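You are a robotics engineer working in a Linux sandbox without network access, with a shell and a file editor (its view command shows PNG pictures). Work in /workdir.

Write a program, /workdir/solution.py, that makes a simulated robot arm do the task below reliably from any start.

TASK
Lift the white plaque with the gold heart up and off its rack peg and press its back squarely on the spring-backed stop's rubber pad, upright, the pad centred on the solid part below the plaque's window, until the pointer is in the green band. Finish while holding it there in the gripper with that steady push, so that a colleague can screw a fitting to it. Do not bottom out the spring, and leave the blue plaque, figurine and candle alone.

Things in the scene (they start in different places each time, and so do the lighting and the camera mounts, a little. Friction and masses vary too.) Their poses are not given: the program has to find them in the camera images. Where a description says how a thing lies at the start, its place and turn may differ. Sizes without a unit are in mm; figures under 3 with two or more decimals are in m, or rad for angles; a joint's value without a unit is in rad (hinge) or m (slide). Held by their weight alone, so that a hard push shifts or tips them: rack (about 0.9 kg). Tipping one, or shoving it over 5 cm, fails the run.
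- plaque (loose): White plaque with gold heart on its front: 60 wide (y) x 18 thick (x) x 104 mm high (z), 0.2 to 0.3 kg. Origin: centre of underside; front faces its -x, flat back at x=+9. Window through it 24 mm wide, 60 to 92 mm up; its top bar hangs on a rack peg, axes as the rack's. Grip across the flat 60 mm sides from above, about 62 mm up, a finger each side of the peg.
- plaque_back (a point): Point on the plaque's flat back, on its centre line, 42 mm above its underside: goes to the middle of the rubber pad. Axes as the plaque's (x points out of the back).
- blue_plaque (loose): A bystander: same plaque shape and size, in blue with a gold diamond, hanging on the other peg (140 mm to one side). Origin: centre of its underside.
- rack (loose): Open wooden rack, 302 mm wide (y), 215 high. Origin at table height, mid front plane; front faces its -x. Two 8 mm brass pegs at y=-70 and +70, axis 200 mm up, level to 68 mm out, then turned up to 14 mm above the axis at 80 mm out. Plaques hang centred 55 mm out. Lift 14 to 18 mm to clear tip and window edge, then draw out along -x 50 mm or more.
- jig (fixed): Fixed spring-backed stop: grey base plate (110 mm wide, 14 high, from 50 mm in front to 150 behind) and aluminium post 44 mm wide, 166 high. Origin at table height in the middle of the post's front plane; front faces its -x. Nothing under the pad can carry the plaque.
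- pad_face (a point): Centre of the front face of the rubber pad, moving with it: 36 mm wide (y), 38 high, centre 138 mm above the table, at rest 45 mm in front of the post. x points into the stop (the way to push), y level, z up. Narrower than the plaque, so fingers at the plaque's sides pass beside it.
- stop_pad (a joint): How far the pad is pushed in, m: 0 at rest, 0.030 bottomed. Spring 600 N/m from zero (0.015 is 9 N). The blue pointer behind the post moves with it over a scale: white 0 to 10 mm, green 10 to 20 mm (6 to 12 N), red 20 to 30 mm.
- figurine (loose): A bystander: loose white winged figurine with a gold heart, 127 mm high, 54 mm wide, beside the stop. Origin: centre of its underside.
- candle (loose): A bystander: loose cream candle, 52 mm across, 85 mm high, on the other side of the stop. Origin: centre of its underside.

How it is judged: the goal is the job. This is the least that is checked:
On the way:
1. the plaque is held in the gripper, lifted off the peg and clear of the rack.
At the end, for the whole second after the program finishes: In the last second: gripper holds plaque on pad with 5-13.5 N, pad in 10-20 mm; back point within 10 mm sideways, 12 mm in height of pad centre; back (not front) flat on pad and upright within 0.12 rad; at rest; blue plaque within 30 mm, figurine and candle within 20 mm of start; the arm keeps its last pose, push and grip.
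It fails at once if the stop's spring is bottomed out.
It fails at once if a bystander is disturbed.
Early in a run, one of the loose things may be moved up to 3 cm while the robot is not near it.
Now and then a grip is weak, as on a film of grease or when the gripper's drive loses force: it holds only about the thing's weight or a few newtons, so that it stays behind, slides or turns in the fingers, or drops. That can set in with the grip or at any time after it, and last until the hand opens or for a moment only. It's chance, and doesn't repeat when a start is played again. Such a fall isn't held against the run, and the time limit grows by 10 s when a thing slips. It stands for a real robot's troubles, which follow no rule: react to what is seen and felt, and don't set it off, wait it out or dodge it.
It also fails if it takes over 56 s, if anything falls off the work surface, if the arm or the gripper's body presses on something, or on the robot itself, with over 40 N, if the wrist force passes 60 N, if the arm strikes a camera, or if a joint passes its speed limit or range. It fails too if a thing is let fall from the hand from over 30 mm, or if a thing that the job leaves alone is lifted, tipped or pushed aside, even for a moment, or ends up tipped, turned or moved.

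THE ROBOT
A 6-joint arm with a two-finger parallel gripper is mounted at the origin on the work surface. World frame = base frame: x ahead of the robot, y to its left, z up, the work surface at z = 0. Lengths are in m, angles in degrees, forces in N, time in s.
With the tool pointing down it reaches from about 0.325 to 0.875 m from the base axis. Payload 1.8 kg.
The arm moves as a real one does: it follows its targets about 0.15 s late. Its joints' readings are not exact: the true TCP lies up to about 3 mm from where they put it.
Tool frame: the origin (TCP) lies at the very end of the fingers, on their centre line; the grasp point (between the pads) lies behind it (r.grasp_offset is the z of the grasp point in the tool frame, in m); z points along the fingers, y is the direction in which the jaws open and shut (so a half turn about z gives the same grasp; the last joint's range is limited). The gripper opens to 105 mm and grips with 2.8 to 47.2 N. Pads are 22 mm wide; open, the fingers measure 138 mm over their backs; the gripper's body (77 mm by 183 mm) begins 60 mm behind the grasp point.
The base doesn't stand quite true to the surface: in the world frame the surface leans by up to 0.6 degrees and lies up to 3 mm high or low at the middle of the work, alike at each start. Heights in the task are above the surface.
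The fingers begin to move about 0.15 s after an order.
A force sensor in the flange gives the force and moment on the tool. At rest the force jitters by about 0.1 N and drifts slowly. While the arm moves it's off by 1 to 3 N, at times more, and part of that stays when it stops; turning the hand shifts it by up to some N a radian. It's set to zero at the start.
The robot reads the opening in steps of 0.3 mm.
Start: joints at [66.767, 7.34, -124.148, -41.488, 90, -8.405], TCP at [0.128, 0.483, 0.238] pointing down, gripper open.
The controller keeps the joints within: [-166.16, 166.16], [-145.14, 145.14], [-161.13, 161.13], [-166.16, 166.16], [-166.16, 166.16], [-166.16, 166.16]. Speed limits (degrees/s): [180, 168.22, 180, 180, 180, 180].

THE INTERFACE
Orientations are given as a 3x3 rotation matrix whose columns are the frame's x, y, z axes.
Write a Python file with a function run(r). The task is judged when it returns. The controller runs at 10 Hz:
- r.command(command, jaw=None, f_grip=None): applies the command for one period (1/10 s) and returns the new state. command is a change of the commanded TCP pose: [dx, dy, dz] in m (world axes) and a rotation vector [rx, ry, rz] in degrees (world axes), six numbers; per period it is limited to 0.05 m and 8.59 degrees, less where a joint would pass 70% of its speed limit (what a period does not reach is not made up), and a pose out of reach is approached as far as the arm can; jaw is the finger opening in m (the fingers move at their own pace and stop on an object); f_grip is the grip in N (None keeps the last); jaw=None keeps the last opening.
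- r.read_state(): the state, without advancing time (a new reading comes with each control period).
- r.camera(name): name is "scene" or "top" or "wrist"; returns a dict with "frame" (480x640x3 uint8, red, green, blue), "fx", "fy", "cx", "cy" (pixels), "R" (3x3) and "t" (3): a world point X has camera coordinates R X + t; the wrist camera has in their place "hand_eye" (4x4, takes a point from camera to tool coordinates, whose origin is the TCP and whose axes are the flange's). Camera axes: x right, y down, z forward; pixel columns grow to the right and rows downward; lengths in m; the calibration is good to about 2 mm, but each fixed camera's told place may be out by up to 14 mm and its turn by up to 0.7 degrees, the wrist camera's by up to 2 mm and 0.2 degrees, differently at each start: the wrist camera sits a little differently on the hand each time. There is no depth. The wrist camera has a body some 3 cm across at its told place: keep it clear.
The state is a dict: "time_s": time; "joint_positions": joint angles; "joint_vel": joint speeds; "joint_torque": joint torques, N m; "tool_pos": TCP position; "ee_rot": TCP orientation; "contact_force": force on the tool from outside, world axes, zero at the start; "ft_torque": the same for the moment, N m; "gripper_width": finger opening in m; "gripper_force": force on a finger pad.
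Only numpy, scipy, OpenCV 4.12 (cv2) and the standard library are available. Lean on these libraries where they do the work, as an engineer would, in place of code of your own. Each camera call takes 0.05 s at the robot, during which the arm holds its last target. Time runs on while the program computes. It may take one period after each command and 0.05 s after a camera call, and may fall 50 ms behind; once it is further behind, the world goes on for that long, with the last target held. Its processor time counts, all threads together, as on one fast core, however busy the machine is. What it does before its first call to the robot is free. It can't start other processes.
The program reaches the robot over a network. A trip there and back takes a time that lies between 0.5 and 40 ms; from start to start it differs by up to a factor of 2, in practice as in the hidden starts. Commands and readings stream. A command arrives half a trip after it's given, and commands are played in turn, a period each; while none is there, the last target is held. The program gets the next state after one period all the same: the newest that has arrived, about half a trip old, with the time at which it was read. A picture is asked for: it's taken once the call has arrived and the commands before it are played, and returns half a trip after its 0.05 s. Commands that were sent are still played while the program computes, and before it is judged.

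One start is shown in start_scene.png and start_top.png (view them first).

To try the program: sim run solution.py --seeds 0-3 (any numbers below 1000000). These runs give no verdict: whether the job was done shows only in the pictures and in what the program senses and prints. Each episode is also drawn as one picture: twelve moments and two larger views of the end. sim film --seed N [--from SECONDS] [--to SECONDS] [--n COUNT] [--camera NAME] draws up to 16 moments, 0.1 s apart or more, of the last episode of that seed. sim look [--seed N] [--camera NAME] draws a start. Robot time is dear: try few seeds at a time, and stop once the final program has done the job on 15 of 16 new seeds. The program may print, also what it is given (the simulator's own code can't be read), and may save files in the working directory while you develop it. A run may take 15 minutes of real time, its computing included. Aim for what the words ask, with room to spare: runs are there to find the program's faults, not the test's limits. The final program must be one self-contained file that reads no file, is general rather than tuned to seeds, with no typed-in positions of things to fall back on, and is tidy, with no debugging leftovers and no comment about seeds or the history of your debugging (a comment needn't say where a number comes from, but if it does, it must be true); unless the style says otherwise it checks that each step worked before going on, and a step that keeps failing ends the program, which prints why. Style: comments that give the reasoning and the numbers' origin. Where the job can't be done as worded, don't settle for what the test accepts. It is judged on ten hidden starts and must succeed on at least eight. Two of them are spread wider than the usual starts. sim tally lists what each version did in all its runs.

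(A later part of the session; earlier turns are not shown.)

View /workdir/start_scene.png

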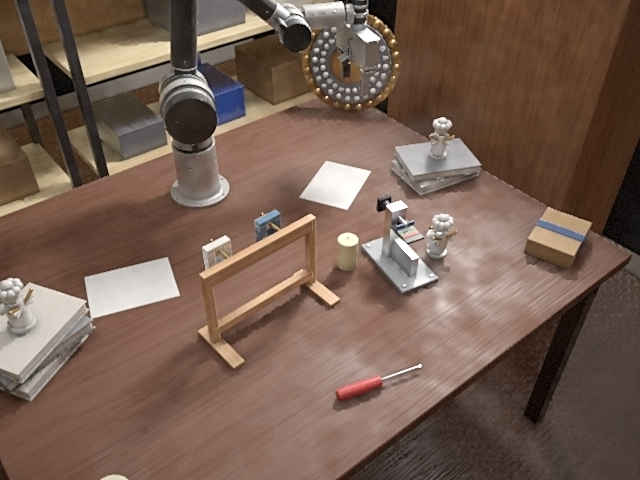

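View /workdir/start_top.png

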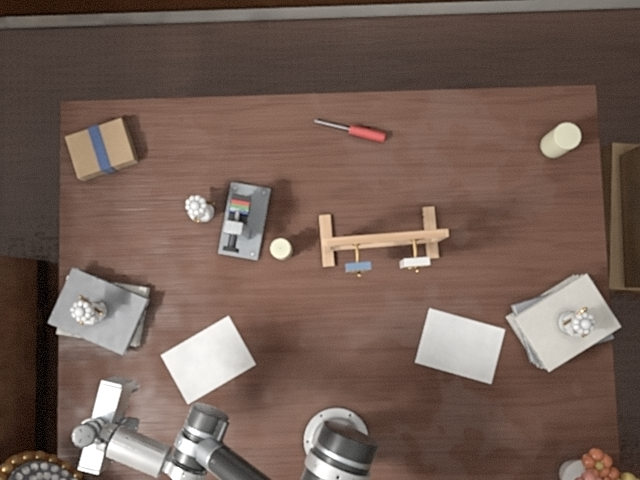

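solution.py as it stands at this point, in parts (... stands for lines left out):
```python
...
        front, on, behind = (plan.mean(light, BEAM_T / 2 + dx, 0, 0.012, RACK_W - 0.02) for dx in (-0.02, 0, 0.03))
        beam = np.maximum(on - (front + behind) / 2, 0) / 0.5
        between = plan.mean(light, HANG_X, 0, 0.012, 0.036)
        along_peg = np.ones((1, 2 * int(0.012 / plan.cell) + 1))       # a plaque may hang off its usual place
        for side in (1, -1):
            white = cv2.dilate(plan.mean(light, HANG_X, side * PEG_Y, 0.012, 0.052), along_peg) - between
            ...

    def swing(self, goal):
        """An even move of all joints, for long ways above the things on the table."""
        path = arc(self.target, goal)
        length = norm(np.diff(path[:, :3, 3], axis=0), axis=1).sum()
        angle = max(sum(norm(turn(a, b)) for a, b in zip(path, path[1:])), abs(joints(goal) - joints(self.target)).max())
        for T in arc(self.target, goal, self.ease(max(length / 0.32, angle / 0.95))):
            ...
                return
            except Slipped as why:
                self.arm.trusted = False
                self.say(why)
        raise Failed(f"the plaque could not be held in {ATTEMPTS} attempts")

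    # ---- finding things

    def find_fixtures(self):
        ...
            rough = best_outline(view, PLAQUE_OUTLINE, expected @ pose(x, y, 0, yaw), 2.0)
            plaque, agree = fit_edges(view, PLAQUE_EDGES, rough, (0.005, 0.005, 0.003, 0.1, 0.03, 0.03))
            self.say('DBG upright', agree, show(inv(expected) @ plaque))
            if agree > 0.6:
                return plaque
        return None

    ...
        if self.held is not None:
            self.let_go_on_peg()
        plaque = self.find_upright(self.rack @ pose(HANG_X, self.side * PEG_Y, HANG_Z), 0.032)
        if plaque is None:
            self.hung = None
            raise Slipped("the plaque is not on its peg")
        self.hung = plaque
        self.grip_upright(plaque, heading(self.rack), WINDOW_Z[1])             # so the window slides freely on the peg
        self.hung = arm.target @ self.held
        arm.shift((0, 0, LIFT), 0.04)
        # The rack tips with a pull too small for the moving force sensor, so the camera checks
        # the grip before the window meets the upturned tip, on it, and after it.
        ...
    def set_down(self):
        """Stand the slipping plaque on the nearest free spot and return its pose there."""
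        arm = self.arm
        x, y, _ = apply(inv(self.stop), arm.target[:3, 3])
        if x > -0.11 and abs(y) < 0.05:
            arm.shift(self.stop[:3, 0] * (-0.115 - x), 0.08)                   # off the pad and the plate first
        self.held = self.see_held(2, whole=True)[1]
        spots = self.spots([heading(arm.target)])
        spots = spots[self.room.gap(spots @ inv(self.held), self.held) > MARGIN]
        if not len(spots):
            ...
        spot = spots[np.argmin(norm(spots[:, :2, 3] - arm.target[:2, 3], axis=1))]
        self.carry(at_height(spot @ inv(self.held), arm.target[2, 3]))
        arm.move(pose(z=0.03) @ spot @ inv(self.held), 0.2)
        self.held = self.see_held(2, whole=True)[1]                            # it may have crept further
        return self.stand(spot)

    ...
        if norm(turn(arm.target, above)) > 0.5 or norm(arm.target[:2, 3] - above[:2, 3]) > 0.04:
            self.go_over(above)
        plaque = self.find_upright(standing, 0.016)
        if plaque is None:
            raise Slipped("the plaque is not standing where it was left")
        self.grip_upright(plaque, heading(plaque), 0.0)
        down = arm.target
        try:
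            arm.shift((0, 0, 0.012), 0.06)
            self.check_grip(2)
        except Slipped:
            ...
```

```bash
cd /workdir; python3 - <<'E'
s=open('solution.py').read()
def rep(a,b):
    global s
    assert s.count(a)>=1,a
    s=s.replace(a,b)
def between(a,b,new):
    global s
    i=s.index(a);j=s.index(b,i);s=s[:i]+new+s[j:]
rep('''                self.say(why)
''','''                self.say(why)
                if self.held is not None and self.place_on_peg() < OFF_PEG_X and self.arm.holding:
                    self.hung = None
''')
rep('''        if plaque is None:
            self.hung = None
            raise Slipped("the plaque is not on its peg")
''','''        if plaque is None:
            if self.held is None:
                self.measure_rack()                    # not touched yet, so it is the rack that has moved
            else:
                self.hung = None
            raise Slipped("the plaque is not where its peg should be")
''')
between("        x, y, _ = apply(inv(self.stop), arm.target","        self.held = self.see_held(2, whole=True)[1]\n        spots",'''        for fixture, clear, half_width in ((self.rack, CLEAR_X, 0.1), (self.stop, -0.115, 0.05)):
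            x, y, _ = apply(inv(fixture), arm.target[:3, 3])
            if x > clear + 0.005 and abs(y) < half_width:
                arm.shift(fixture[:3, 0] * (clear - x), 0.08)                  # straight away from the peg or the pad
''')
rep("        path = arc(self.target, goal)\n","        if not np.isfinite(joints(goal)).all():\n            raise Failed(\"a place is out of the arm's reach\")\n        path = arc(self.target, goal)\n")
rep("2 * int(0.012 / plan.cell)","2 * int(0.016 / plan.cell)")
rep("            if agree > 0.6:\n                return plaque","            if agree > 0.65:\n                return plaque")
open('dbg.py','w').write(s)
import re
s=''.join(l for l in s.splitlines(True) if 'DBG' not in l)
between("def show(","def run(","")
s=re.sub(r'\n{4,}','\n\n\n',s)
open('solution.py','w').write(s)
E
cat solution.py; (for s in $(seq 100 139); do sim look --seed $s --camera top; done) > looks.txt
```

```bash
cd /workdir; sed -n 285,520p solution.py; cat > an2.py <<'E'
from off import *
cam=pickle.load(open('d/p1.pkl','rb'))['top'];ims=[]
for l in open('looks.txt'):
    im=cv2.imread(l.split()[-1]);cam['frame']=im[...,::-1].copy();v=View(cam)
    a=find_rack(v);b=find_stop(v)
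    if a is None or b is None: print('none',l,a,b)
    else:
        pr=lambda T,p:v.project(apply(T,p)).round().astype(np.int32)
        cv2.polylines(im,[pr(a[0],[[0,.151,.215],[0,-.151,.215],[-.055,.07*a[1],.215]])],True,(0,255,0))
        cv2.polylines(im,[pr(b,[[-.05,.055,.014],[.15,.055,.014],[.15,-.055,.014],[-.05,-.055,.014]])],False,(0,255,0))
    ims.append(im[110:320,120:520])
cv2.imwrite('m.png',np.vstack([np.hstack(ims[i:i+5]) for i in range(0,40,5)]))
E
python3 an2.py
```

View /workdir/m.png

```text
"""Take the white plaque off its peg and hold it against the spring-backed stop.

The top camera finds the rack and the stop roughly; the wrist camera then fits
their edges.  The same fit gives the plaque's pose in the fingers, which shows
a slip and lets the arm aim the plaque itself at the pad.  The push is set by
the pointer's place on the scale and cross-checked by the force sensor.

After a slip the plaque is put back on its peg or stood on the table, and is
gripped anew.  A plaque that fell is looked for, stood up and gripped anew.

Poses are 4x4 matrices; lengths are in m, angles in rad, forces in N.
"""
import itertools

import cv2
import numpy as np
from numpy.linalg import inv, norm
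from scipy.optimize import least_squares
from scipy.spatial.transform import Rotation

# ---- From the task description ----
PLAQUE_T, PLAQUE_W, PLAQUE_H = 0.018, 0.060, 0.104
WINDOW_W, WINDOW_Z = 0.024, (0.060, 0.092)
GRIP_UP = 0.062
BACK_POINT = np.array([0.009, 0.0, 0.042])
RACK_H, RACK_W = 0.215, 0.302
PEG_Y, HANG_X = 0.070, -0.055
HANG_Z = 0.112               # the peg's top (204 mm) less the window's top (92 mm)
OFF_PEG_X = -0.093           # the peg's end (80 + 4 mm) plus half the plaque's thickness
PLATE_H, POST_H, POST_W = 0.014, 0.166, 0.044
PAD_FACE = np.array([-0.045, 0.0, 0.138])
SPRING = 600.0               # N/m
GREEN_BAND = (0.010, 0.020)
PERIOD = 0.1

# ---- Measured in wrist pictures ----
BEAM_T, POST_T = 0.018, 0.030                   # depth of the rack's top beam and of the post
TRIM = 0.001                                    # gold trim standing out of the plaque's front
SCALE_Z, POINTER_Z = 0.126, 0.140               # heights of the scale and of the pointer
POINTER_T = 0.003                               # the pointer's thickness
GREEN_X, RED_X = 0.075, 0.087                   # those bands, behind the post's front
HAND_ROW = 406                                  # the gripper's body begins 10 to 30 rows below this

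# ---- Fitted to the arm's own joint and TCP readings ----
SHOULDER_Z, UPPER_ARM, FOREARM = 0.277, 0.3937, 0.3212
WRIST_LINK, WRIST_OFFSET, HAND_LENGTH = 0.2038, 0.0731, 0.2162

# ---- Choices ----
GRIP_FORCE = 40.0            # friction must carry the 9 N push and the 3 N weight; the limit is 47 N
PLAY = 0.040                 # the open jaws stand 20 mm clear on each side
BACK_OFF = 0.065             # the fingers reach 54 mm past the plaque's top
LIFT = 0.017                 # 14 mm only just clears the peg's tip, 18 mm is the most allowed
CLEAR_X = -0.125             # 70 mm drawn out: 30 mm between the peg's tip and the fingers
LOOK_Z = 0.31                # TCP height with everything at least 90 mm below the fingers
CARRY_Z = 0.20               # any lower and the elbow limit bars the way past a near rack
PUSH_DEPTH = np.mean(GREEN_BAND)
SLIP = 0.0025                # across the line of sight the in-hand fit scatters by under 1 mm
MARGIN = 0.008               # least planned clearance: the arm and the pictures are each good to 3 mm
ATTEMPTS = 5


class Failed(Exception):
    """A step cannot be done; the program ends."""


class Slipped(Exception):
    """The plaque is not held as it should be; it has to be gripped anew."""


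# ---------------------------------------------------------------- geometry

def pose(x=0.0, y=0.0, z=0.0, yaw=0.0, pitch=0.0, roll=0.0):
    """A pose, or a stack of poses if the arguments are arrays."""
    args = np.stack(np.broadcast_arrays(x, y, z, yaw, pitch, roll), -1).astype(float)
    T = np.zeros(args.shape[:-1] + (4, 4))
    T[..., :3, :3] = Rotation.from_euler("ZYX", args[..., 3:]).as_matrix()
    T[..., :3, 3] = args[..., :3]
    T[..., 3, 3] = 1.0
    return T


DOWN = pose(roll=np.pi)      # fingers down, wrist camera on the +x side


def grid(*axes):
    return [g.ravel() for g in np.meshgrid(*axes, indexing="ij")]


def around(half, step):
    return np.arange(-half, half + step / 2, step)


PLAQUE_POINTS = np.column_stack(grid((-0.009, 0.009), (-0.03, 0, 0.03), (0, 0.05, PLAQUE_H)))


def apply(T, points):
    """Points carried by a pose; a stack of poses gives a stack of point sets."""
    return np.asarray(points) @ np.swapaxes(T[..., :3, :3], -1, -2) + (T[:3, 3] if T.ndim == 2 else T[:, None, :3, 3])


def heading(T):
    return np.arctan2(T[1, 0], T[0, 0])


def turn(A, B):
    """Rotation vector, in world axes, that takes pose A to pose B."""
    return Rotation.from_matrix(B[:3, :3] @ A[:3, :3].T).as_rotvec()


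def at_height(T, z):
    T = T.copy()
    T[..., 2, 3] = z
    return T


def line(start, goal, via=(), shares=np.linspace(0, 1, 20)):
    """Poses at the given shares of the way along straight legs, turning evenly."""
    path = np.array([start[:3, 3], *via, goal[:3, 3]])
    run = np.r_[0, np.cumsum(norm(np.diff(path, axis=0), axis=1) + 1e-9)]
    T = pose(*[np.interp(shares * run[-1], run, axis) for axis in path.T])
    T[:, :3, :3] = Rotation.from_rotvec(np.outer(shares, turn(start, goal))).as_matrix() @ start[:3, :3]
    return T


def joints(T):
    """Joint angles for tool poses, elbow up as at the start; NaN where out of reach."""
    x, z = T[..., :3, 0], T[..., :3, 2]
    wx, wy, wz = np.moveaxis(T[..., :3, 3] - HAND_LENGTH * z, -1, 0)
    with np.errstate(invalid="ignore"):
        radius = np.sqrt(wx ** 2 + wy ** 2 - WRIST_OFFSET ** 2)
        q1 = np.arctan2(wy, wx) - np.arctan2(WRIST_OFFSET, radius)
        c, s = np.cos(q1), np.sin(q1)
        rise = np.arctan2(z[..., 0] * c + z[..., 1] * s, -z[..., 2])      # of the wrist link
        link = np.stack([np.cos(rise) * c, np.cos(rise) * s, np.sin(rise)], -1)
        out, up = radius - WRIST_LINK * np.cos(rise), wz - WRIST_LINK * np.sin(rise) - SHOULDER_Z
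        bend = np.arccos((out ** 2 + up ** 2 - UPPER_ARM ** 2 - FOREARM ** 2) / (2 * UPPER_ARM * FOREARM))
        q2 = np.arctan2(out, up) - np.arctan2(FOREARM * np.sin(bend), UPPER_ARM + FOREARM * np.cos(bend))
        q5 = np.arccos(z[..., 0] * s - z[..., 1] * c)
    q6 = np.arctan2((x * np.cross(z, link)).sum(-1), (x * link).sum(-1))
    return np.stack([q1, q2, -bend, np.pi / 2 - rise - q2 - bend, q5, q6], -1)


def tool_pose(q):
    q1, q2, q3, q4, q5, q6 = np.moveaxis(q, -1, 0)
    return (pose(z=SHOULDER_Z, yaw=q1, pitch=q2) @ pose(z=UPPER_ARM, pitch=-q3)
            @ pose(y=WRIST_OFFSET, z=FOREARM, pitch=q4 - np.pi / 2)
            @ pose(WRIST_LINK, roll=q5 + np.pi / 2) @ pose(z=HAND_LENGTH, yaw=q6))


def arc(start, goal, shares=np.linspace(0, 1, 20)):
    """Poses along an even move of all joints, which stays inside the joints' ranges."""
    a, b = joints(start), joints(goal)
    return tool_pose(a + np.outer(shares, b - a))


class Room:
    """Boxes round the things on the table, to check that the hand fits before it moves."""
    # The controller's limits less a few degrees; joint 5 keeps off the wrist's singularities.
    LOW = np.radians([-160, -140, -159, -160, 20, -160])
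    HIGH = np.radians([160, 140, -20, 160, 160, 160])
    RACK = [[(-0.003, 0.021), (-0.155, 0.155), (0, RACK_H)],             # frame
            [(-0.085, 0), (0.055, 0.085), (0.180, 0.220)],               # pegs, thickened so that they
            [(-0.085, 0), (-0.085, -0.055), (0.180, 0.220)],             # cannot pass between the hand's points
            [(-0.040, 0.105), (0.122, 0.160), (0, 0.018)],               # feet, measured in pictures
            [(-0.040, 0.105), (-0.160, -0.122), (0, 0.018)]]
    STOP = [[(-0.05, 0.15), (-0.055, 0.055), (0, PLATE_H)],
            [(-0.045, 0.13), (-0.03, 0.03), (0.11, POST_H)],             # pad, post and scale
            [(-0.05, 0.07), (0.080, 0.170), (0, 0.13)],                  # figurine and candle stand
            [(-0.05, 0.07), (-0.170, -0.080), (0, 0.13)]]                # about 125 mm to each side

    def __init__(self, rack, white_side, stop, camera):
        blue = [(-0.072, -0.040), -white_side * PEG_Y + np.array([-0.035, 0.035]), (0.108, 0.220)]
        self.boxes = [(inv(rack), np.array([*self.RACK, blue])), (inv(stop), np.array(self.STOP))]
        # Beyond the two fixtures the table carries other things: the hand stays between them.
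        self.sides = min(rack[1, 3], stop[1, 3]) - 0.23, max(rack[1, 3], stop[1, 3]) + 0.23
        body = grid((-0.0385, 0.0385), np.linspace(-0.0915, 0.0915, 7), (-0.0715, -0.11, -0.15), (0,))
        self.hand = np.vstack([np.column_stack(body), [*camera, 0.025], [0, 0, -HAND_LENGTH, 0.045]])

    def within_limits(self, q):
        """Joints in range, and the big housing at the forearm's end well off the table."""
        housing = SHOULDER_Z + UPPER_ARM * np.cos(q[..., 1]) + FOREARM * np.cos(q[..., 1] - q[..., 2])
        return ((q > self.LOW) & (q < self.HIGH)).all(-1) & (housing > 0.11)

    def distance(self, points):
        """From each point to the nearest box."""
        found = []
        for to_local, boxes in self.boxes:
            local = apply(to_local, points)[..., None, :]
            outside = np.maximum(np.maximum(boxes[..., 0] - local, local - boxes[..., 1]), 0)
            found.append(np.einsum("...i,...i", outside, outside).min(-1))
        return np.sqrt(np.minimum(*found))

    def in_sight(self, eye, points):
        """The share of the points that no box hides from the eye."""
        return np.mean(self.distance(np.linspace(points, eye, 25)[1:]).min(0) > 0)

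    def gap(self, tools, held=None, width=PLAQUE_W):
        """Least free distance at each tool pose, negative if it is barred.

        The jaws are shut on a plaque at the pose held, or else open round the given width.
        """
        half = (width + (PLAY if held is None else 0)) / 2 + 0.008
        balls = [self.hand, np.column_stack(grid((0,), (-half, half), (-0.01, -0.035, -0.06), (0.011,)))]
        if held is not None:
            balls.append(np.pad(apply(held, PLAQUE_POINTS), ((0, 0), (0, 1))))
        balls = np.vstack(balls)
        points, radii = apply(tools, balls[:, :3]), balls[:, 3]
        gaps = np.minimum(points[..., 1] - self.sides[0], self.sides[1] - points[..., 1])
        gaps = np.minimum(gaps, norm(points[..., :2], axis=-1) - 0.12)                 # the arm's own base
        count = len(self.hand)                                                         # only these keep off the table
        gaps[:, :count] = np.minimum(gaps[:, :count], points[:, :count, 2])
        gaps = np.minimum(gaps, self.distance(points))
        return np.where(self.within_limits(joints(tools)), (gaps - radii).min(-1), -1.0)

    def way_over(self, start, goal, held=None, width=PLAQUE_W):
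        """The lowest free way up, across and down, as three poses to go to; None if there is none."""
        ends = self.gap(np.array([start, goal]), held, width)
        for z in (0.15, 0.22, 0.30) if ends[1] > MARGIN else ():                       # 0.15 clears a standing plaque
            up, over = (at_height(T, max(z, T[2, 3])) for T in (start, goal))
            if np.isfinite(joints(np.array([up, over]))).all():
                rise, rest = line(start, up), np.concatenate([arc(up, over), line(over, goal)])
                if (self.gap(rise, held, width).min() > min(MARGIN, ends[0] - 0.002)
                        and self.gap(rest, held, width).min() > MARGIN):
                    return up, over, goal
        return None

    def detour(self, start, goal, held):
        """Via points of the shortest way that keeps 25 mm free (or as much as its ends have)."""
        a, b = start[:3, 3], goal[:3, 3]
        vias = np.column_stack(grid(np.arange(0.27, 0.62, 0.025), np.linspace(a[1], b[1], 9), [max(a[2], b[2])]))
        vias = vias[np.argsort(norm(vias - a, axis=1) + norm(vias - b, axis=1))]
        wanted = min(0.025, self.gap(np.array([start, goal]), held).min() - 0.002)
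        for least in (wanted, MARGIN):
            for via in [(), *vias[:, None]]:
                if self.gap(line(start, goal, via, np.linspace(0.05, 0.95, 24)), held).min() > max(least, 0):
                    return via
        raise Failed("there is no free way to carry the plaque")


# ------------------------------------------------------------------ vision

class View:
    """A picture with its projection from the world; the wrist camera needs the tool's pose."""

    def __init__(self, shot, tool=None):
        self.tool = tool
        self.image = shot["frame"].astype(np.float32)
        Rt = np.column_stack([shot["R"], shot["t"]]) if tool is None else inv(tool @ shot["hand_eye"])[:3]
        self.eye = -Rt[:, :3].T @ Rt[:, 3]
        self.P = np.array([[shot["fx"], 0, shot["cx"]], [0, shot["fy"], shot["cy"]], [0, 0, 1]]) @ Rt

    def project(self, points):
        q = points @ self.P[:, :3].T + self.P[:, 3]
        return q[..., :2] / q[..., 2:]

    def inside(self, px):
        return ((px > 2) & (px < (self.image.shape[1] - 3, HAND_ROW))).all(-1)

    def colours(self):
        """Log brightness and colour shares: their contrasts hardly change with the lighting."""
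        red, green, blue = cv2.split(self.image + 1)
        total = red + green + blue
        return {"light": np.log(total), "blue": (blue - red) / total,
                "green": (green - np.maximum(red, blue)) / total,
                "red": (red - np.maximum(green, blue)) / total}


def sample(image, px):
    px = px.astype(np.float32)
    return cv2.remap(image, px[..., 0], px[..., 1], cv2.INTER_LINEAR, borderMode=cv2.BORDER_REPLICATE)


class Plan:
    """A square of the scene as seen straight from above, turned to a trial heading."""
    WARP = dict(flags=cv2.INTER_LINEAR | cv2.WARP_INVERSE_MAP, borderMode=cv2.BORDER_REPLICATE)

    def __init__(self, view, centre, yaw, size, cell):
        self.view, self.cell, self.n = view, cell, int(size / cell)
        self.corner = pose(centre[0], centre[1], 0, yaw) @ pose(-size / 2, -size / 2)

    def layer(self, image, z):
        """The image laid on the level plane at height z."""
        cells = np.array([[self.cell, 0, 0], [0, self.cell, 0], [0, 0, z], [0, 0, 1]])
        return cv2.warpPerspective(image, self.view.P @ self.corner @ cells, (self.n, self.n), **self.WARP)

    def mean(self, layer, x, y, lx, ly):
        """For every trial origin, the mean over an lx by ly patch centred at (x, y) from it."""
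        kernel = tuple(2 * int(length / self.cell / 2) + 1 for length in (lx, ly))
        shift = np.array([[1, 0, x / self.cell], [0, 1, y / self.cell]])
        return cv2.warpAffine(cv2.blur(layer, kernel), shift, (self.n, self.n), **self.WARP)

    def best(self, score):
        _, value, _, (i, j) = cv2.minMaxLoc(score)
        return value, self.corner @ pose(i * self.cell, j * self.cell)


def plans(view, near):
    """Plans of the arm's whole working area with fronts towards it, or of the ground near a pose."""
    if near is None:
        return (Plan(view, (0.55, 0), yaw, 1.3, 0.004) for yaw in np.radians(around(60, 4)))
    return (Plan(view, near[:2, 3], heading(near) + yaw, 0.44, 0.002) for yaw in np.radians(around(16, 2)))


def find_rack(view, near=None):
< truncated lines 305-779 >
...as gripped; a doubtful picture is taken again."""
        for periods in (wait, 1):
            view, _, shift = self.see_held(periods)
            if shift < SLIP:
                return view
        raise Slipped("the plaque has moved in the fingers")

    def unhook(self):
        """Grip the hanging plaque, lift it over the peg's tip and draw it out."""
        arm = self.arm
        if self.held is not None:
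            self.let_go_on_peg()
        plaque = self.find_upright(self.rack @ pose(HANG_X, self.side * PEG_Y, HANG_Z), 0.032)
        if plaque is None:
            if self.held is None:
                self.measure_rack()                    # not touched yet, so it is the rack that has moved
            else:
                self.hung = None
            raise Slipped("the plaque is not where its peg should be")
        self.hung = plaque
        self.grip_upright(plaque, heading(self.rack), WINDOW_Z[1])             # so the window slides freely on the peg
        self.hung = arm.target @ self.held
        arm.shift((0, 0, LIFT), 0.04)
        # The rack tips with a pull too small for the moving force sensor, so the camera checks
        # the grip before the window meets the upturned tip, on it, and after it.
        for x in (-0.068, -0.085, CLEAR_X):
            self.check_grip(2)
            arm.shift(self.rack[:3, 0] * (x - self.place_on_peg()), 0.06)
        self.hung = None
        self.check_grip(2)

    def place_on_peg(self):
        return apply(inv(self.rack) @ self.arm.target @ self.held, [0, 0, WINDOW_Z[1]])[0]

    def let_go_on_peg(self):
        """Bring the window's top edge back to where it hung, open, and rise clear."""
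        arm = self.arm
        if arm.holding:
            top = [0, 0, WINDOW_Z[1]]
            way = apply(self.hung, top) - apply(arm.target @ self.see_held(2)[1], top)
            arm.shift(way * (1, 1, 0), 0.06)
            arm.shift((0, 0, np.clip(way[2], -LIFT, 0)), 0.04)
            arm.settle(1)
        if arm.state["gripper_width"] < PLAQUE_W + PLAY / 2:
            arm.back_off(PLAQUE_W)

    # ---- getting a new grip by way of the table

    def spots(self, yaws):
        """Upright places on the open table, before the fixtures, where the plaque can be gripped from above."""
        radius, bearing, yaw = grid(np.arange(0.38, 0.56, 0.035), np.radians(around(49, 7)), yaws)
        spots = pose(radius * np.cos(bearing), radius * np.sin(bearing), 0, yaw)
        (rack_x, rack_y, _), (stop_x, stop_y, _) = (apply(inv(T), spots[:, :3, 3]).T for T in (self.rack, self.stop))
        spots = spots[np.where(abs(rack_y) < abs(stop_y), rack_x, stop_x) < -0.1]
        for z in (0, 0.06, 0.12):
            spots = spots[self.room.gap(pose(z=z) @ spots @ self.top_grasp) > 2 * MARGIN]
        return spots

    def set_down(self):
        """Stand the slipping plaque on the nearest free spot and return its pose there."""
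        arm = self.arm
        for fixture, clear, half_width in ((self.rack, CLEAR_X, 0.1), (self.stop, -0.115, 0.05)):
            x, y, _ = apply(inv(fixture), arm.target[:3, 3])
            if x > clear + 0.005 and abs(y) < half_width:
                arm.shift(fixture[:3, 0] * (clear - x), 0.08)                  # straight away from the peg or the pad
        self.held = self.see_held(2, whole=True)[1]
        spots = self.spots([heading(arm.target)])
        spots = spots[self.room.gap(spots @ inv(self.held), self.held) > MARGIN]
        if not len(spots):
            raise Failed("there is no free spot to stand the plaque on")
        spot = spots[np.argmin(norm(spots[:, :2, 3] - arm.target[:2, 3], axis=1))]
        self.carry(at_height(spot @ inv(self.held), arm.target[2, 3]))
        arm.move(pose(z=0.03) @ spot @ inv(self.held), 0.2)
        self.held = self.see_held(2, whole=True)[1]                            # it may have crept further
        return self.stand(spot)

    def stand(self, spot):
        """Lower the plaque upright until the table bears it, and let go.  Returns its pose."""
        arm = self.arm
        arm.move(pose(z=0.008) @ spot @ inv(self.held), 0.08)                  # the table may be 6 mm high or low
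        zero = arm.force()[2]
        for _ in range(16):
            arm.step(pose(z=-0.001) @ arm.target)
            if arm.state["contact_force"][2] - zero > 3.0:                     # more than the plaque's weight
                arm.step(pose(z=0.002) @ arm.target)                           # take back the lag
                break
        arm.settle(1)
        arm.back_off(arm.holding)
        return spot

    def take_from_table(self, standing):
        arm = self.arm
        above = standing @ pose(z=0.085) @ self.top_grasp
        if norm(turn(arm.target, above)) > 0.5 or norm(arm.target[:2, 3] - above[:2, 3]) > 0.04:
            self.go_over(above)
        plaque = self.find_upright(standing, 0.016)
        if plaque is None:
            raise Slipped("the plaque is not standing where it was left")
        self.grip_upright(plaque, heading(plaque), 0.0)
        down = arm.target
        try:
            arm.shift((0, 0, 0.012), 0.06)
            self.check_grip(2)
        except Slipped:
            arm.trusted = False
            arm.move(down, 0.06)
            arm.back_off(PLAQUE_W)
            raise

    def go_over(self, goal, width=PLAQUE_W):
        """Take the empty hand to a pose, opening it round a width on the way."""
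        way = self.room.way_over(self.arm.target, goal, width=width)
        if way is None:
            raise Failed("there is no free way to the plaque")
        self.arm.step(jaw=width + PLAY)
        self.arm.travel(*way)

    def locate_fallen(self):
        """Look for the plaque from high up, then closely and from one side, to see its window and a face."""
        arm = self.arm
        place, last = arm.target[:2, 3], arm.target @ self.held
        arm.step(jaw=PLAQUE_W + PLAY)
        arm.move(at_height(arm.target, LOOK_Z), 0.3)
        for outwards in (0, -0.06, 0.08):
            bearing = np.arctan2(place[1], place[0])
            if outwards or arm.target[2, 2] > -0.95:
                arm.swing(pose(*place, LOOK_Z + 0.05, bearing) @ pose(outwards) @ DOWN)
            box = find_fallen(arm.look(), place)
            if box is not None:
                break
        else:
            raise Failed("the plaque has fallen and cannot be found")
        centre, flat = apply(box, [0, 0, PLAQUE_H / 2]), abs(box[2, 0]) > 0.7
        facing = heading(arm.target)
        if not flat:
            facing += (heading(box) - facing + np.pi / 2) % np.pi - np.pi / 2
        z, out = grid((0.17, 0.21, 0.26, LOOK_Z), (-0.04, 0, -0.08) if flat else (0.05, 0.02, -0.01, -0.04, -0.07))
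        views = pose(centre[0], centre[1], z, facing) @ pose(out) @ DOWN
        views = views[self.room.gap(views) > 2 * MARGIN]
        if len(views):
            close = max(views, key=lambda T: self.room.in_sight(apply(T, self.camera), apply(box, PLAQUE_POINTS)))
            if self.room.gap(arc(arm.target, close)).min() > 2 * MARGIN:
                arm.swing(close)
            else:
                self.go_over(close)
        view = arm.look()
        box, agree = fit_fallen(view, box)
        if agree < 0.5:
            raise Slipped("the fallen plaque is not clear in the close picture")
        return orient_fallen(view, box, last)

    def grasps(self, plaque):
        """Tool poses and widths that can grip the plaque as it rests, the best for standing it up first."""
        tips = np.column_stack(grid((-0.011, 0.011), (-1, 1), (0,)))
        for lean, across, side, flip in itertools.product(np.radians((0, 12, 25, 45, 60, 70, 80, 90, 105, 120)), (0, 1), (1, -1), (0, 1)):
            width = PLAQUE_T if across else PLAQUE_W
            # Across the thickness the pads take the solid part under the window, on the hand's side.
            point = pose(0.015 * side, 0, 0.048) if across else pose(z=GRIP_UP)
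            tool = (plaque @ pose(yaw=across * np.pi / 2) @ point @ pose(pitch=side * lean) @ pose(yaw=flip * np.pi)
                    @ DOWN @ pose(z=-self.r.grasp_offset))
            if tool[2, 2] > -0.6 or abs(tool[2, 1]) > 0.2:                     # from above, the jaws level
                continue
            # Keep the fingertips 5 mm off the table, and the palm 5 mm off the plaque.
            low = apply(tool, tips * (1, (width + PLAY) / 2, 1))[:, 2].min()
            palm = -0.0665 - apply(inv(tool) @ plaque, PLAQUE_POINTS)[:, 2].min()
            back = max(0, (0.005 - low) / -tool[2, 2], palm)
            if back < 0.017:
                yield tool @ pose(z=-back), width

    def plan_move(self, start, plaque, targets, next_grasp):
        """A grasp and a way that take the plaque to one of the target poses; None if there is none.

        The hand grips leaning one way and may set down leaning another, which turns the plaque.
        """
        room, next_joints = self.room, joints(targets @ next_grasp)
        for tool, width in self.grasps(plaque):
            before, held = tool @ pose(z=-BACK_OFF), inv(tool) @ plaque
            if room.gap(line(before, tool), width=width).min() < MARGIN / 2 or not room.way_over(start, before, width=width):
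                continue
            ends = targets @ inv(held)
            q = joints(ends)
            order = np.argsort(abs(q - joints(tool)).max(1) + abs(q - next_joints).max(1) + abs(next_joints[:, 5]))
            order = order[room.within_limits(q[order]) & (ends[order, 2, 2] < -0.1)]
            for back in (0, BACK_OFF):
                order = order[room.gap(ends[order] @ pose(z=-back), width=width) > 2 * MARGIN] if len(order) else order
            for k in order[:6]:
                way = room.way_over(before, pose(z=0.015) @ ends[k], held, width)
                if way and room.way_over(ends[k] @ pose(z=-BACK_OFF), targets[k] @ next_grasp @ pose(z=-BACK_OFF)):
                    return before, tool, width, way, targets[k]
        return None

    def plan_standing(self, start, plaque):
        return self.plan_move(start, plaque, self.spots(np.radians(around(112.5, 22.5))), self.top_grasp)

    def plan_clearing(self, start, plaque):
        """A move that leaves the plaque lying as it is, but with room for a well-leaned grasp."""
        centre = apply(plaque, [0, 0, PLAQUE_H / 2])
        places = self.spots([0.0]) @ pose(yaw=np.radians(np.arange(0, 360, 30)))[:, None]
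        targets = places.reshape(-1, 4, 4) @ pose(-centre[0], -centre[1], -apply(plaque, PLAQUE_POINTS)[:, 2].min()) @ plaque
        for tool, width in itertools.islice(self.grasps(plaque), 2):
            grasp = inv(plaque) @ tool
            free = targets[self.room.gap(targets @ grasp, width=width) > 3 * MARGIN]
            plan = self.plan_move(start, plaque, free, grasp) if len(free) else None
            if plan:
                return plan
        return None

    def stand_fallen(self):
        """Find the dropped plaque and see that it stands upright, free to be gripped.  Returns its pose."""
        arm = self.arm
        plaque = self.locate_fallen()
        for _ in range(3):
            if plaque[2, 2] > 0.9 and self.room.gap(pose(z=np.linspace(0, 0.085, 4)) @ plaque @ self.top_grasp).min() > MARGIN:
                return plaque
            plan = self.plan_standing(arm.target, plaque) or self.plan_clearing(arm.target, plaque)
            if plan is None:
                break
            before, tool, width, way, target = plan
            self.go_over(before, width)
            self.grip(tool, plaque, width)
            arm.move(before, 0.15)
            arm.travel(*way)
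            plaque = self.stand(target)
        raise Failed("the plaque has fallen where the hand cannot grip it and stand it up")

    # ---- pressing

    def carry(self, goal):
        self.arm.move(goal, 0.2, self.room.detour(self.arm.target, goal, self.held))

    def aim(self, depth):
        """Tool pose that holds the plaque upright and square, its back point this far past the pad's rest."""
        return self.stop @ pose(*PAD_FACE - BACK_POINT + (depth, 0, 0)) @ inv(self.held)

    def press(self):
        arm, axes = self.arm, self.stop[:3, :3]
        arm.move(at_height(arm.target, CARRY_Z), 0.2)
        self.carry(at_height(self.aim(-0.05), CARRY_Z))
        self.check_grip(1)                                                     # before it is over the stop's plate
        arm.move(self.aim(-0.012), 0.1)
        # With the post and the plaque in one picture, the arm's and the camera's errors drop out.
        stop, agree = fit_edges(self.check_grip(3), POST_EDGES, self.stop, (0.003, 0.003, 1e-5, 1e-4, 1e-4, 1e-4))
        if agree > 0.4:
            self.stop = stop
        arm.move(self.aim(-0.004), 0.04)
        arm.settle(1)
        zero = arm.force()
        advance, shear, slack, steady = 0.008, np.zeros(3), np.inf, 0
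        for _ in range(12):
            # Steps of at most 6 mm past contact: a weak grip shows before the plaque is pushed out of it.
            # Yielding 0.2 mm/N sideways and upwards sheds the friction that builds up on the rubber.
            arm.shift(axes @ ((advance, 0, 0) + shear * 0.0002), 0.04)
            arm.settle(1)
            felt = (arm.force() - zero) @ axes
            view = self.check_grip(0)
            push, pointer = -felt[0], read_pointer(view, self.stop)
            miss = apply(inv(self.stop) @ view.tool @ self.held, BACK_POINT) - PAD_FACE
            # The pointer is the better gauge: the force's zero wanders by a newton or two.
            depth = max(push / SPRING if pointer is None else pointer, 0)
            lost = miss[0] - depth                     # in a firm grip all the hand's travel goes into the spring
            if lost > min(slack + 0.003, 0.008):
                raise Slipped("the pad does not follow the hand: the plaque is giving way")
            if depth > 0.003:
                slack = min(slack, lost)
            if push > 15 or abs(push - SPRING * depth) > 5:
                arm.shift(-axes[:, 0] * 0.03, 0.05)
                raise Failed(f"a push of {push:.1f} N at {depth * 1000:.0f} mm is not the spring's")
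            good = abs(depth - PUSH_DEPTH) < 0.002 and push > 6 and norm(felt) < 12.5
            steady = steady + 1 if good else 0
            if steady == 2:
                self.say(f"holding with {push:.1f} N, pad in {depth * 1000:.1f} mm by",
                         "the force alone;" if pointer is None else "the pointer;",
                         f"back point {miss[1] * 1000:+.1f} mm sideways, {miss[2] * 1000:+.1f} mm up")
                return
            advance, shear = (0.0, np.zeros(3)) if good else (np.clip(PUSH_DEPTH - depth, -0.006, 0.006), felt * (0, 1, 1))
        raise Failed("the pointer and the push did not settle in the green band")


def run(r):
    job = Job(r)
    try:
        job.work()
    except Failed as why:
        job.say("gave up:", why)
```

```text

    def mean(self, layer, x, y, lx, ly):
        """For every trial origin, the mean over an lx by ly patch centred at (x, y) from it."""
        kernel = tuple(2 * int(length / self.cell / 2) + 1 for length in (lx, ly))
        shift = np.array([[1, 0, x / self.cell], [0, 1, y / self.cell]])
        return cv2.warpAffine(cv2.blur(layer, kernel), shift, (self.n, self.n), **self.WARP)

    def best(self, score):
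        _, value, _, (i, j) = cv2.minMaxLoc(score)
        return value, self.corner @ pose(i * self.cell, j * self.cell)


def plans(view, near):
    """Plans of the arm's whole working area with fronts towards it, or of the ground near a pose."""
    if near is None:
        return (Plan(view, (0.55, 0), yaw, 1.3, 0.004) for yaw in np.radians(around(60, 4)))
    return (Plan(view, near[:2, 3], heading(near) + yaw, 0.44, 0.002) for yaw in np.radians(around(16, 2)))


def find_rack(view, near=None):
    """Rough pose of the rack and the white plaque's side (+1 or -1), or None.

    Looks for a light beam with a bright top on one peg and a blue top on the other.
    Each contrast is divided by its usual size, so a true rack scores about 1.
    """
    colours, found = view.colours(), []
    for plan in plans(view, near):
        light, blue = (plan.layer(colours[c], RACK_H) for c in ("light", "blue"))
        front, on, behind = (plan.mean(light, BEAM_T / 2 + dx, 0, 0.012, RACK_W - 0.02) for dx in (-0.02, 0, 0.03))
        beam = np.maximum(on - (front + behind) / 2, 0) / 0.5
        between = plan.mean(light, HANG_X, 0, 0.012, 0.036)
        along_peg = np.ones((1, 2 * int(0.016 / plan.cell) + 1))       # a plaque may hang off its usual place
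        for side in (1, -1):
            white = cv2.dilate(plan.mean(light, HANG_X, side * PEG_Y, 0.012, 0.052), along_peg) - between
            other = cv2.dilate(plan.mean(blue, HANG_X, -side * PEG_Y, 0.012, 0.052), along_peg)
            found.append((*plan.best(np.cbrt(beam * np.maximum(white, 0) / 0.7 * np.maximum(other, 0) / 0.1)), side))
    score, rack, side = max(found, key=lambda f: f[0])
    return (rack, side) if score > 0.4 else None


def find_stop(view, near=None):
    """Rough pose of the stop, or None: a grey plate on the brown table, under a green and a red band."""
    colours, found = view.colours(), []
    for plan in plans(view, near):
        blue = plan.layer(colours["blue"], PLATE_H)
        plate = (plan.mean(blue, 0.05, 0, 0.196, 0.108) - plan.mean(blue, 0.05, 0, 0.228, 0.140)) / 0.03
        green = plan.mean(plan.layer(colours["green"], SCALE_Z), GREEN_X, 0, 0.004, 0.036)
        red = plan.mean(plan.layer(colours["red"], SCALE_Z), RED_X, 0, 0.004, 0.036)
        scale = cv2.dilate(np.minimum(3 * green, red), np.ones((7, 7)))
        found.append(plan.best(plate * np.clip(scale / 0.04, 0, 1)))
    score, stop = max(found, key=lambda f: f[0])       # about 1 for a true stop
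    return stop if score > 0.25 else None


def box_edges(box, top_only=False):
    """A box's edges, each as its two ends and the normals of the two faces that meet there."""
    box, axes = np.array(box, float), np.eye(3)
    for along, i, j in itertools.product(range(3), (0, 1), (0, 1)):
        a, b = [k for k in range(3) if k != along]
        if not top_only or (b == 2 and j == 1):
            corner = axes[a] * box[a, i] + axes[b] * box[b, j]
            yield (*(corner + axes[along] * end for end in box[along]), axes[a] * (2 * i - 1), axes[b] * (2 * j - 1))


def window_edges():
    """The rim of the plaque's window, on the front and on the back."""
    for side in (1, -1):
        face = np.array([side, 0.0, 0.0])
        rim = [np.array([side * PLAQUE_T / 2, y * WINDOW_W / 2, WINDOW_Z[z]]) for y, z in ((1, 0), (1, 1), (-1, 1), (-1, 0))]
        for k in range(4):
            yield rim[k - 1], rim[k], face, face


def seam_edges():
    """Fine lines round the plaque's faces, level with the window's top and bottom."""
    for z, side in itertools.product(WINDOW_Z, (1, -1)):
        x, y = side * PLAQUE_T / 2, side * PLAQUE_W / 2
        yield np.array([-x, y, z]), np.array([x, y, z]), *[np.array([0.0, side, 0.0])] * 2
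        yield np.array([x, -y, z]), np.array([x, y, z]), *[np.array([side, 0.0, 0.0])] * 2


class Edges:
    """Points spread along a model's edges."""

    def __init__(self, spacing, *edges):
        rows = []
        for a, b, *faces in itertools.chain(*edges):
            count = max(2, round(norm(b - a) / spacing))
            rows += [(a + (b - a) * (k + 0.5) / count, (b - a) / count, *faces) for k in range(count)]
        self.points, self.along, self.face_a, self.face_b = np.transpose(rows, (1, 0, 2))

    def seen(self, view, T):
        """Each point's pixel, image normal and stretch of edge in pixels (0 if hidden), for one pose or many."""
        px = view.project(apply(T, self.points))
        tangent = view.project(apply(T, self.points + self.along)) - px
        length = norm(tangent, axis=-1) + 1e-9
        normal = tangent[..., ::-1] * [1, -1] / length[..., None]
        to_eye = apply(inv(T), [view.eye]) - self.points
        facing = np.maximum((to_eye * self.face_a).sum(-1), (to_eye * self.face_b).sum(-1)) > 0
        return px, normal, length * (facing & view.inside(px))


PLAQUE_BOX = [(-PLAQUE_T / 2 - TRIM, PLAQUE_T / 2), (-PLAQUE_W / 2, PLAQUE_W / 2), (0, PLAQUE_H)]
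POST_BOX = [(0, POST_T), (-POST_W / 2, POST_W / 2), (0, POST_H)]
PLATE_BOX = [(-0.05, 0.15), (-0.055, 0.055), (0, PLATE_H)]
PLAQUE_EDGES = Edges(0.004, box_edges(PLAQUE_BOX), window_edges())
PLAQUE_OUTLINE = Edges(0.014, box_edges(PLAQUE_BOX), window_edges())     # sparse, for searching
BOX_EDGES = Edges(0.004, box_edges(PLAQUE_BOX))
TOP_END_MARKS = Edges(0.003, window_edges(), seam_edges())
UPPER = [edge for edge in box_edges([*PLAQUE_BOX[:2], (WINDOW_Z[0], PLAQUE_H)]) if edge[1][2] > GRIP_UP]
UPPER_EDGES, UPPER_OUTLINE = Edges(0.003, UPPER, window_edges()), Edges(0.009, UPPER, window_edges())
BEAM_EDGES = Edges(0.005, box_edges([(0, BEAM_T), (-RACK_W / 2, RACK_W / 2), (0, RACK_H)], True))
POST_EDGES = Edges(0.002, box_edges(POST_BOX, True))
STOP_EDGES = Edges(0.004, box_edges(POST_BOX, True), box_edges(PLATE_BOX, True))


def support(view, edges, T, blur):
    """Length (pixels) of the model's edges that the picture bears out, less a charge for all it predicts.

    The charge makes a pose that explains much beat one that shows few edges and meets some by chance.
    """
    smooth = cv2.GaussianBlur(view.image, (0, 0), blur)
    px, normal, length = edges.seen(view, T)
    middle = sample(smooth, px)
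    # Either a step or a thin line counts: between two white faces only the bevel's gleam shows.
    across, along = (sum(norm(sample(smooth, px + side * 1.5 * blur * d) - middle, axis=-1) for side in (1, -1))
                     for d in (normal, normal[..., ::-1] * [1, -1]))
    # Saturating the contrast keeps one strong edge from outvoting a whole faint outline.
    return ((np.tanh(np.maximum(across - 2 * along, 0) / 25) - 0.25) * length).sum(-1)


def best_outline(view, edges, candidates, blur):
    """The candidate pose with most support; blur (pixels) spans the candidates' spacing."""
    return candidates[np.argmax(support(view, edges, candidates, blur))]


def fit_edges(view, edges, start, sigma):
    """Refine a pose on the picture's edges; return it and the share of the edges' length that agrees.

    sigma is how far x, y, z, yaw, pitch and roll may be from the start, in the model's axes.
    """
    smooth = cv2.GaussianBlur(view.image, (0, 0), 0.8)
    sigma, x = np.array(sigma), np.zeros(6)
    for reach in (6, 4, 3):                            # pixels searched to each side of an edge
        px, normal, length = edges.seen(view, start @ pose(*x * sigma))
        visible = length > 0
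        if visible.sum() < 20:
            return start, 0.0
        px, normal, length, points = px[visible], normal[visible], length[visible], edges.points[visible]
        offsets = around(reach + 0.5, 0.25)
        # Averaging along the edge quietens noise and wood grain.
        profile = np.mean([sample(smooth, (px + normal[:, ::-1] * [k, -k])[:, None] + offsets[:, None] * normal[:, None])
                           for k in (-3, -1.5, 0, 1.5, 3)], axis=0)
        step, offsets = norm(profile[:, 4:] - profile[:, :-4], axis=-1), offsets[2:-2]
        pick = np.argmax(step * np.exp(-0.5 * (offsets / reach) ** 2), axis=1)
        strong = step[np.arange(len(pick)), pick] > 6  # grey levels per pixel: above the noise
        target = px + offsets[pick, None] * normal

        def misses(x):
            return ((view.project(apply(start @ pose(*x * sigma), points)) - target) * normal).sum(-1)

        x = least_squares(lambda x: np.r_[misses(x)[strong], x], x, loss="soft_l1", f_scale=0.7, max_nfev=6).x
    return start @ pose(*x * sigma), np.average(strong & (abs(misses(x)) < 1.5), weights=length)


def find_held(view, expected, whole):
    """The plaque's pose between the fingers, and its agreement with the picture.

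    The flat pads leave it free only to slide and turn in their plane.  The whole outline gives
    both, but near the stop its faint lower edge is confused with the pad and the plate.  The upper
    part alone is near the camera and always clear; it shows a turn as a shift of the top.
    """
    edges, outline = (PLAQUE_EDGES, PLAQUE_OUTLINE) if whole else (UPPER_EDGES, UPPER_OUTLINE)
    if whole:
        x, z, pitch = grid(around(0.016, 0.002), np.arange(-0.045, 0.013, 0.003), np.radians(around(24, 4)))
    else:
        x, z, pitch = grid(around(0.015, 0.0015), np.arange(-0.030, 0.013, 0.002), np.radians(around(8, 8)))
    pivot = GRIP_UP if whole else PLAQUE_H
    rough = best_outline(view, outline, expected @ pose(x, 0, z + pivot, pitch=pitch) @ pose(z=-pivot), 2.0)
    sigma = (0.005, 0.001, 0.005, 1e-4, 0.1 if whole else 1e-4, 1e-4)
    fits = [fit_edges(view, edges, start, sigma) for start in (expected, rough)]
    near, far = support(view, edges, np.array([fit[0] for fit in fits]), 1.2)
    return fits[int(far > 1.2 * max(near, 100))]       # a jump has to explain clearly more of the picture


def read_pointer(view, stop):
    """The pad's depth as the pointer shows it, or None if it cannot be read.

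    It is taken from the scale's zero, where white meets black: the green is too dark in the pointer's shadow.
    """
    x, y = np.meshgrid(np.arange(0.052, 0.086, 0.00025), [-0.019, -0.016, -0.013, 0.013, 0.016, 0.019])  # beside the rod
    on_pointer, on_scale = (view.project(apply(stop, np.dstack([x, y, np.full_like(x, z)]))) for z in (POINTER_Z, SCALE_Z))
    colours, x = view.colours(), x[0]
    blue, light = sample(colours["blue"], on_pointer).mean(0), sample(colours["light"], on_scale).mean(0)
    rise = (light[8:] - light[:-8]) * (x[4:-4] < 0.064)
    far_edge = np.flatnonzero(blue > min(blue.max() / 2, blue.max() - 0.01))[-1]
    if blue.max() < 0.1 or rise.max() < 0.25 or not view.inside(on_pointer[:, far_edge]).all():
        return None
    return x[far_edge] - POINTER_T / 2 - x[4 + np.argmax(rise)]


def fit_fallen(view, rough):
    """Refine the pose of the plaque's box on the table; also returns its agreement."""
    centre = apply(rough, [0, 0, PLAQUE_H / 2])
    x, y, yaw = grid(around(0.008, 0.002), around(0.008, 0.002), np.radians(around(6, 2)))
    trials = pose(centre[0] + x, centre[1] + y, 0, yaw) @ pose(-centre[0], -centre[1]) @ rough
    rough = best_outline(view, BOX_EDGES, trials, 1.5)
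    # It rests level unless a tilt (one end on the stop's plate, say) explains the picture clearly better.
    about_vertical = np.where(abs(rough[2, 2::-1]) > 0.7, 0.03, 1e-4)
    fits = [fit_edges(view, BOX_EDGES, rough, [0.002] * 3 + list(turns)) for turns in (about_vertical, [0.03] * 3)]
    level, tilted = support(view, BOX_EDGES, np.array([fit[0] for fit in fits]), 1.0)
    box, agree = fits[int(tilted > 1.2 * level)]
    resting = abs(apply(box, PLAQUE_POINTS)[:, 2].min() - 0.004) < 0.013 and abs(box[2, :3]).max() > 0.96
    return box, agree if resting else 0.0


def find_fallen(view, near):
    """Pose of the plaque's box on the table near a place, or None; its top and its front are not told apart.

    Each way of resting shows a white rectangle of known size at a known height.
    """
    rests = [(PLAQUE_H, PLAQUE_W, PLAQUE_T, pose(-PLAQUE_H / 2, 0, PLAQUE_T / 2, pitch=np.pi / 2)),     # flat
             (PLAQUE_T, PLAQUE_H, PLAQUE_W, pose(0, PLAQUE_H / 2, PLAQUE_W / 2, roll=np.pi / 2)),       # on a side
             (PLAQUE_T, PLAQUE_W, PLAQUE_H, pose())]                                                    # on an end
    grey = view.image.min(-1)                          # the weakest colour: high only for white
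    grey /= np.percentile(grey, 99.5)
    found = [[] for _ in rests]
    for yaw in np.radians(np.arange(0, 180, 6)):
        plan = Plan(view, near, yaw, 0.56, 0.003)
        for hits, (lx, ly, z, rest) in zip(found, rests):
            layer = plan.layer(grey, z)
            gx, gy = (np.tanh(abs(cv2.Sobel(layer, -1, *order)) * 2) for order in ((1, 0), (0, 1)))
            sides = [plan.mean(gx, k * lx / 2, 0, 0, ly - 0.006) for k in (1, -1)]
            sides += [plan.mean(gy, 0, k * ly / 2, lx - 0.006, 0) for k in (1, -1)]
            score, place = plan.best(np.prod(np.add(sides, 0.1), axis=0) ** 0.25 * plan.mean(layer, 0, 0, lx, ly))
            hits.append((score, place @ rest))
```

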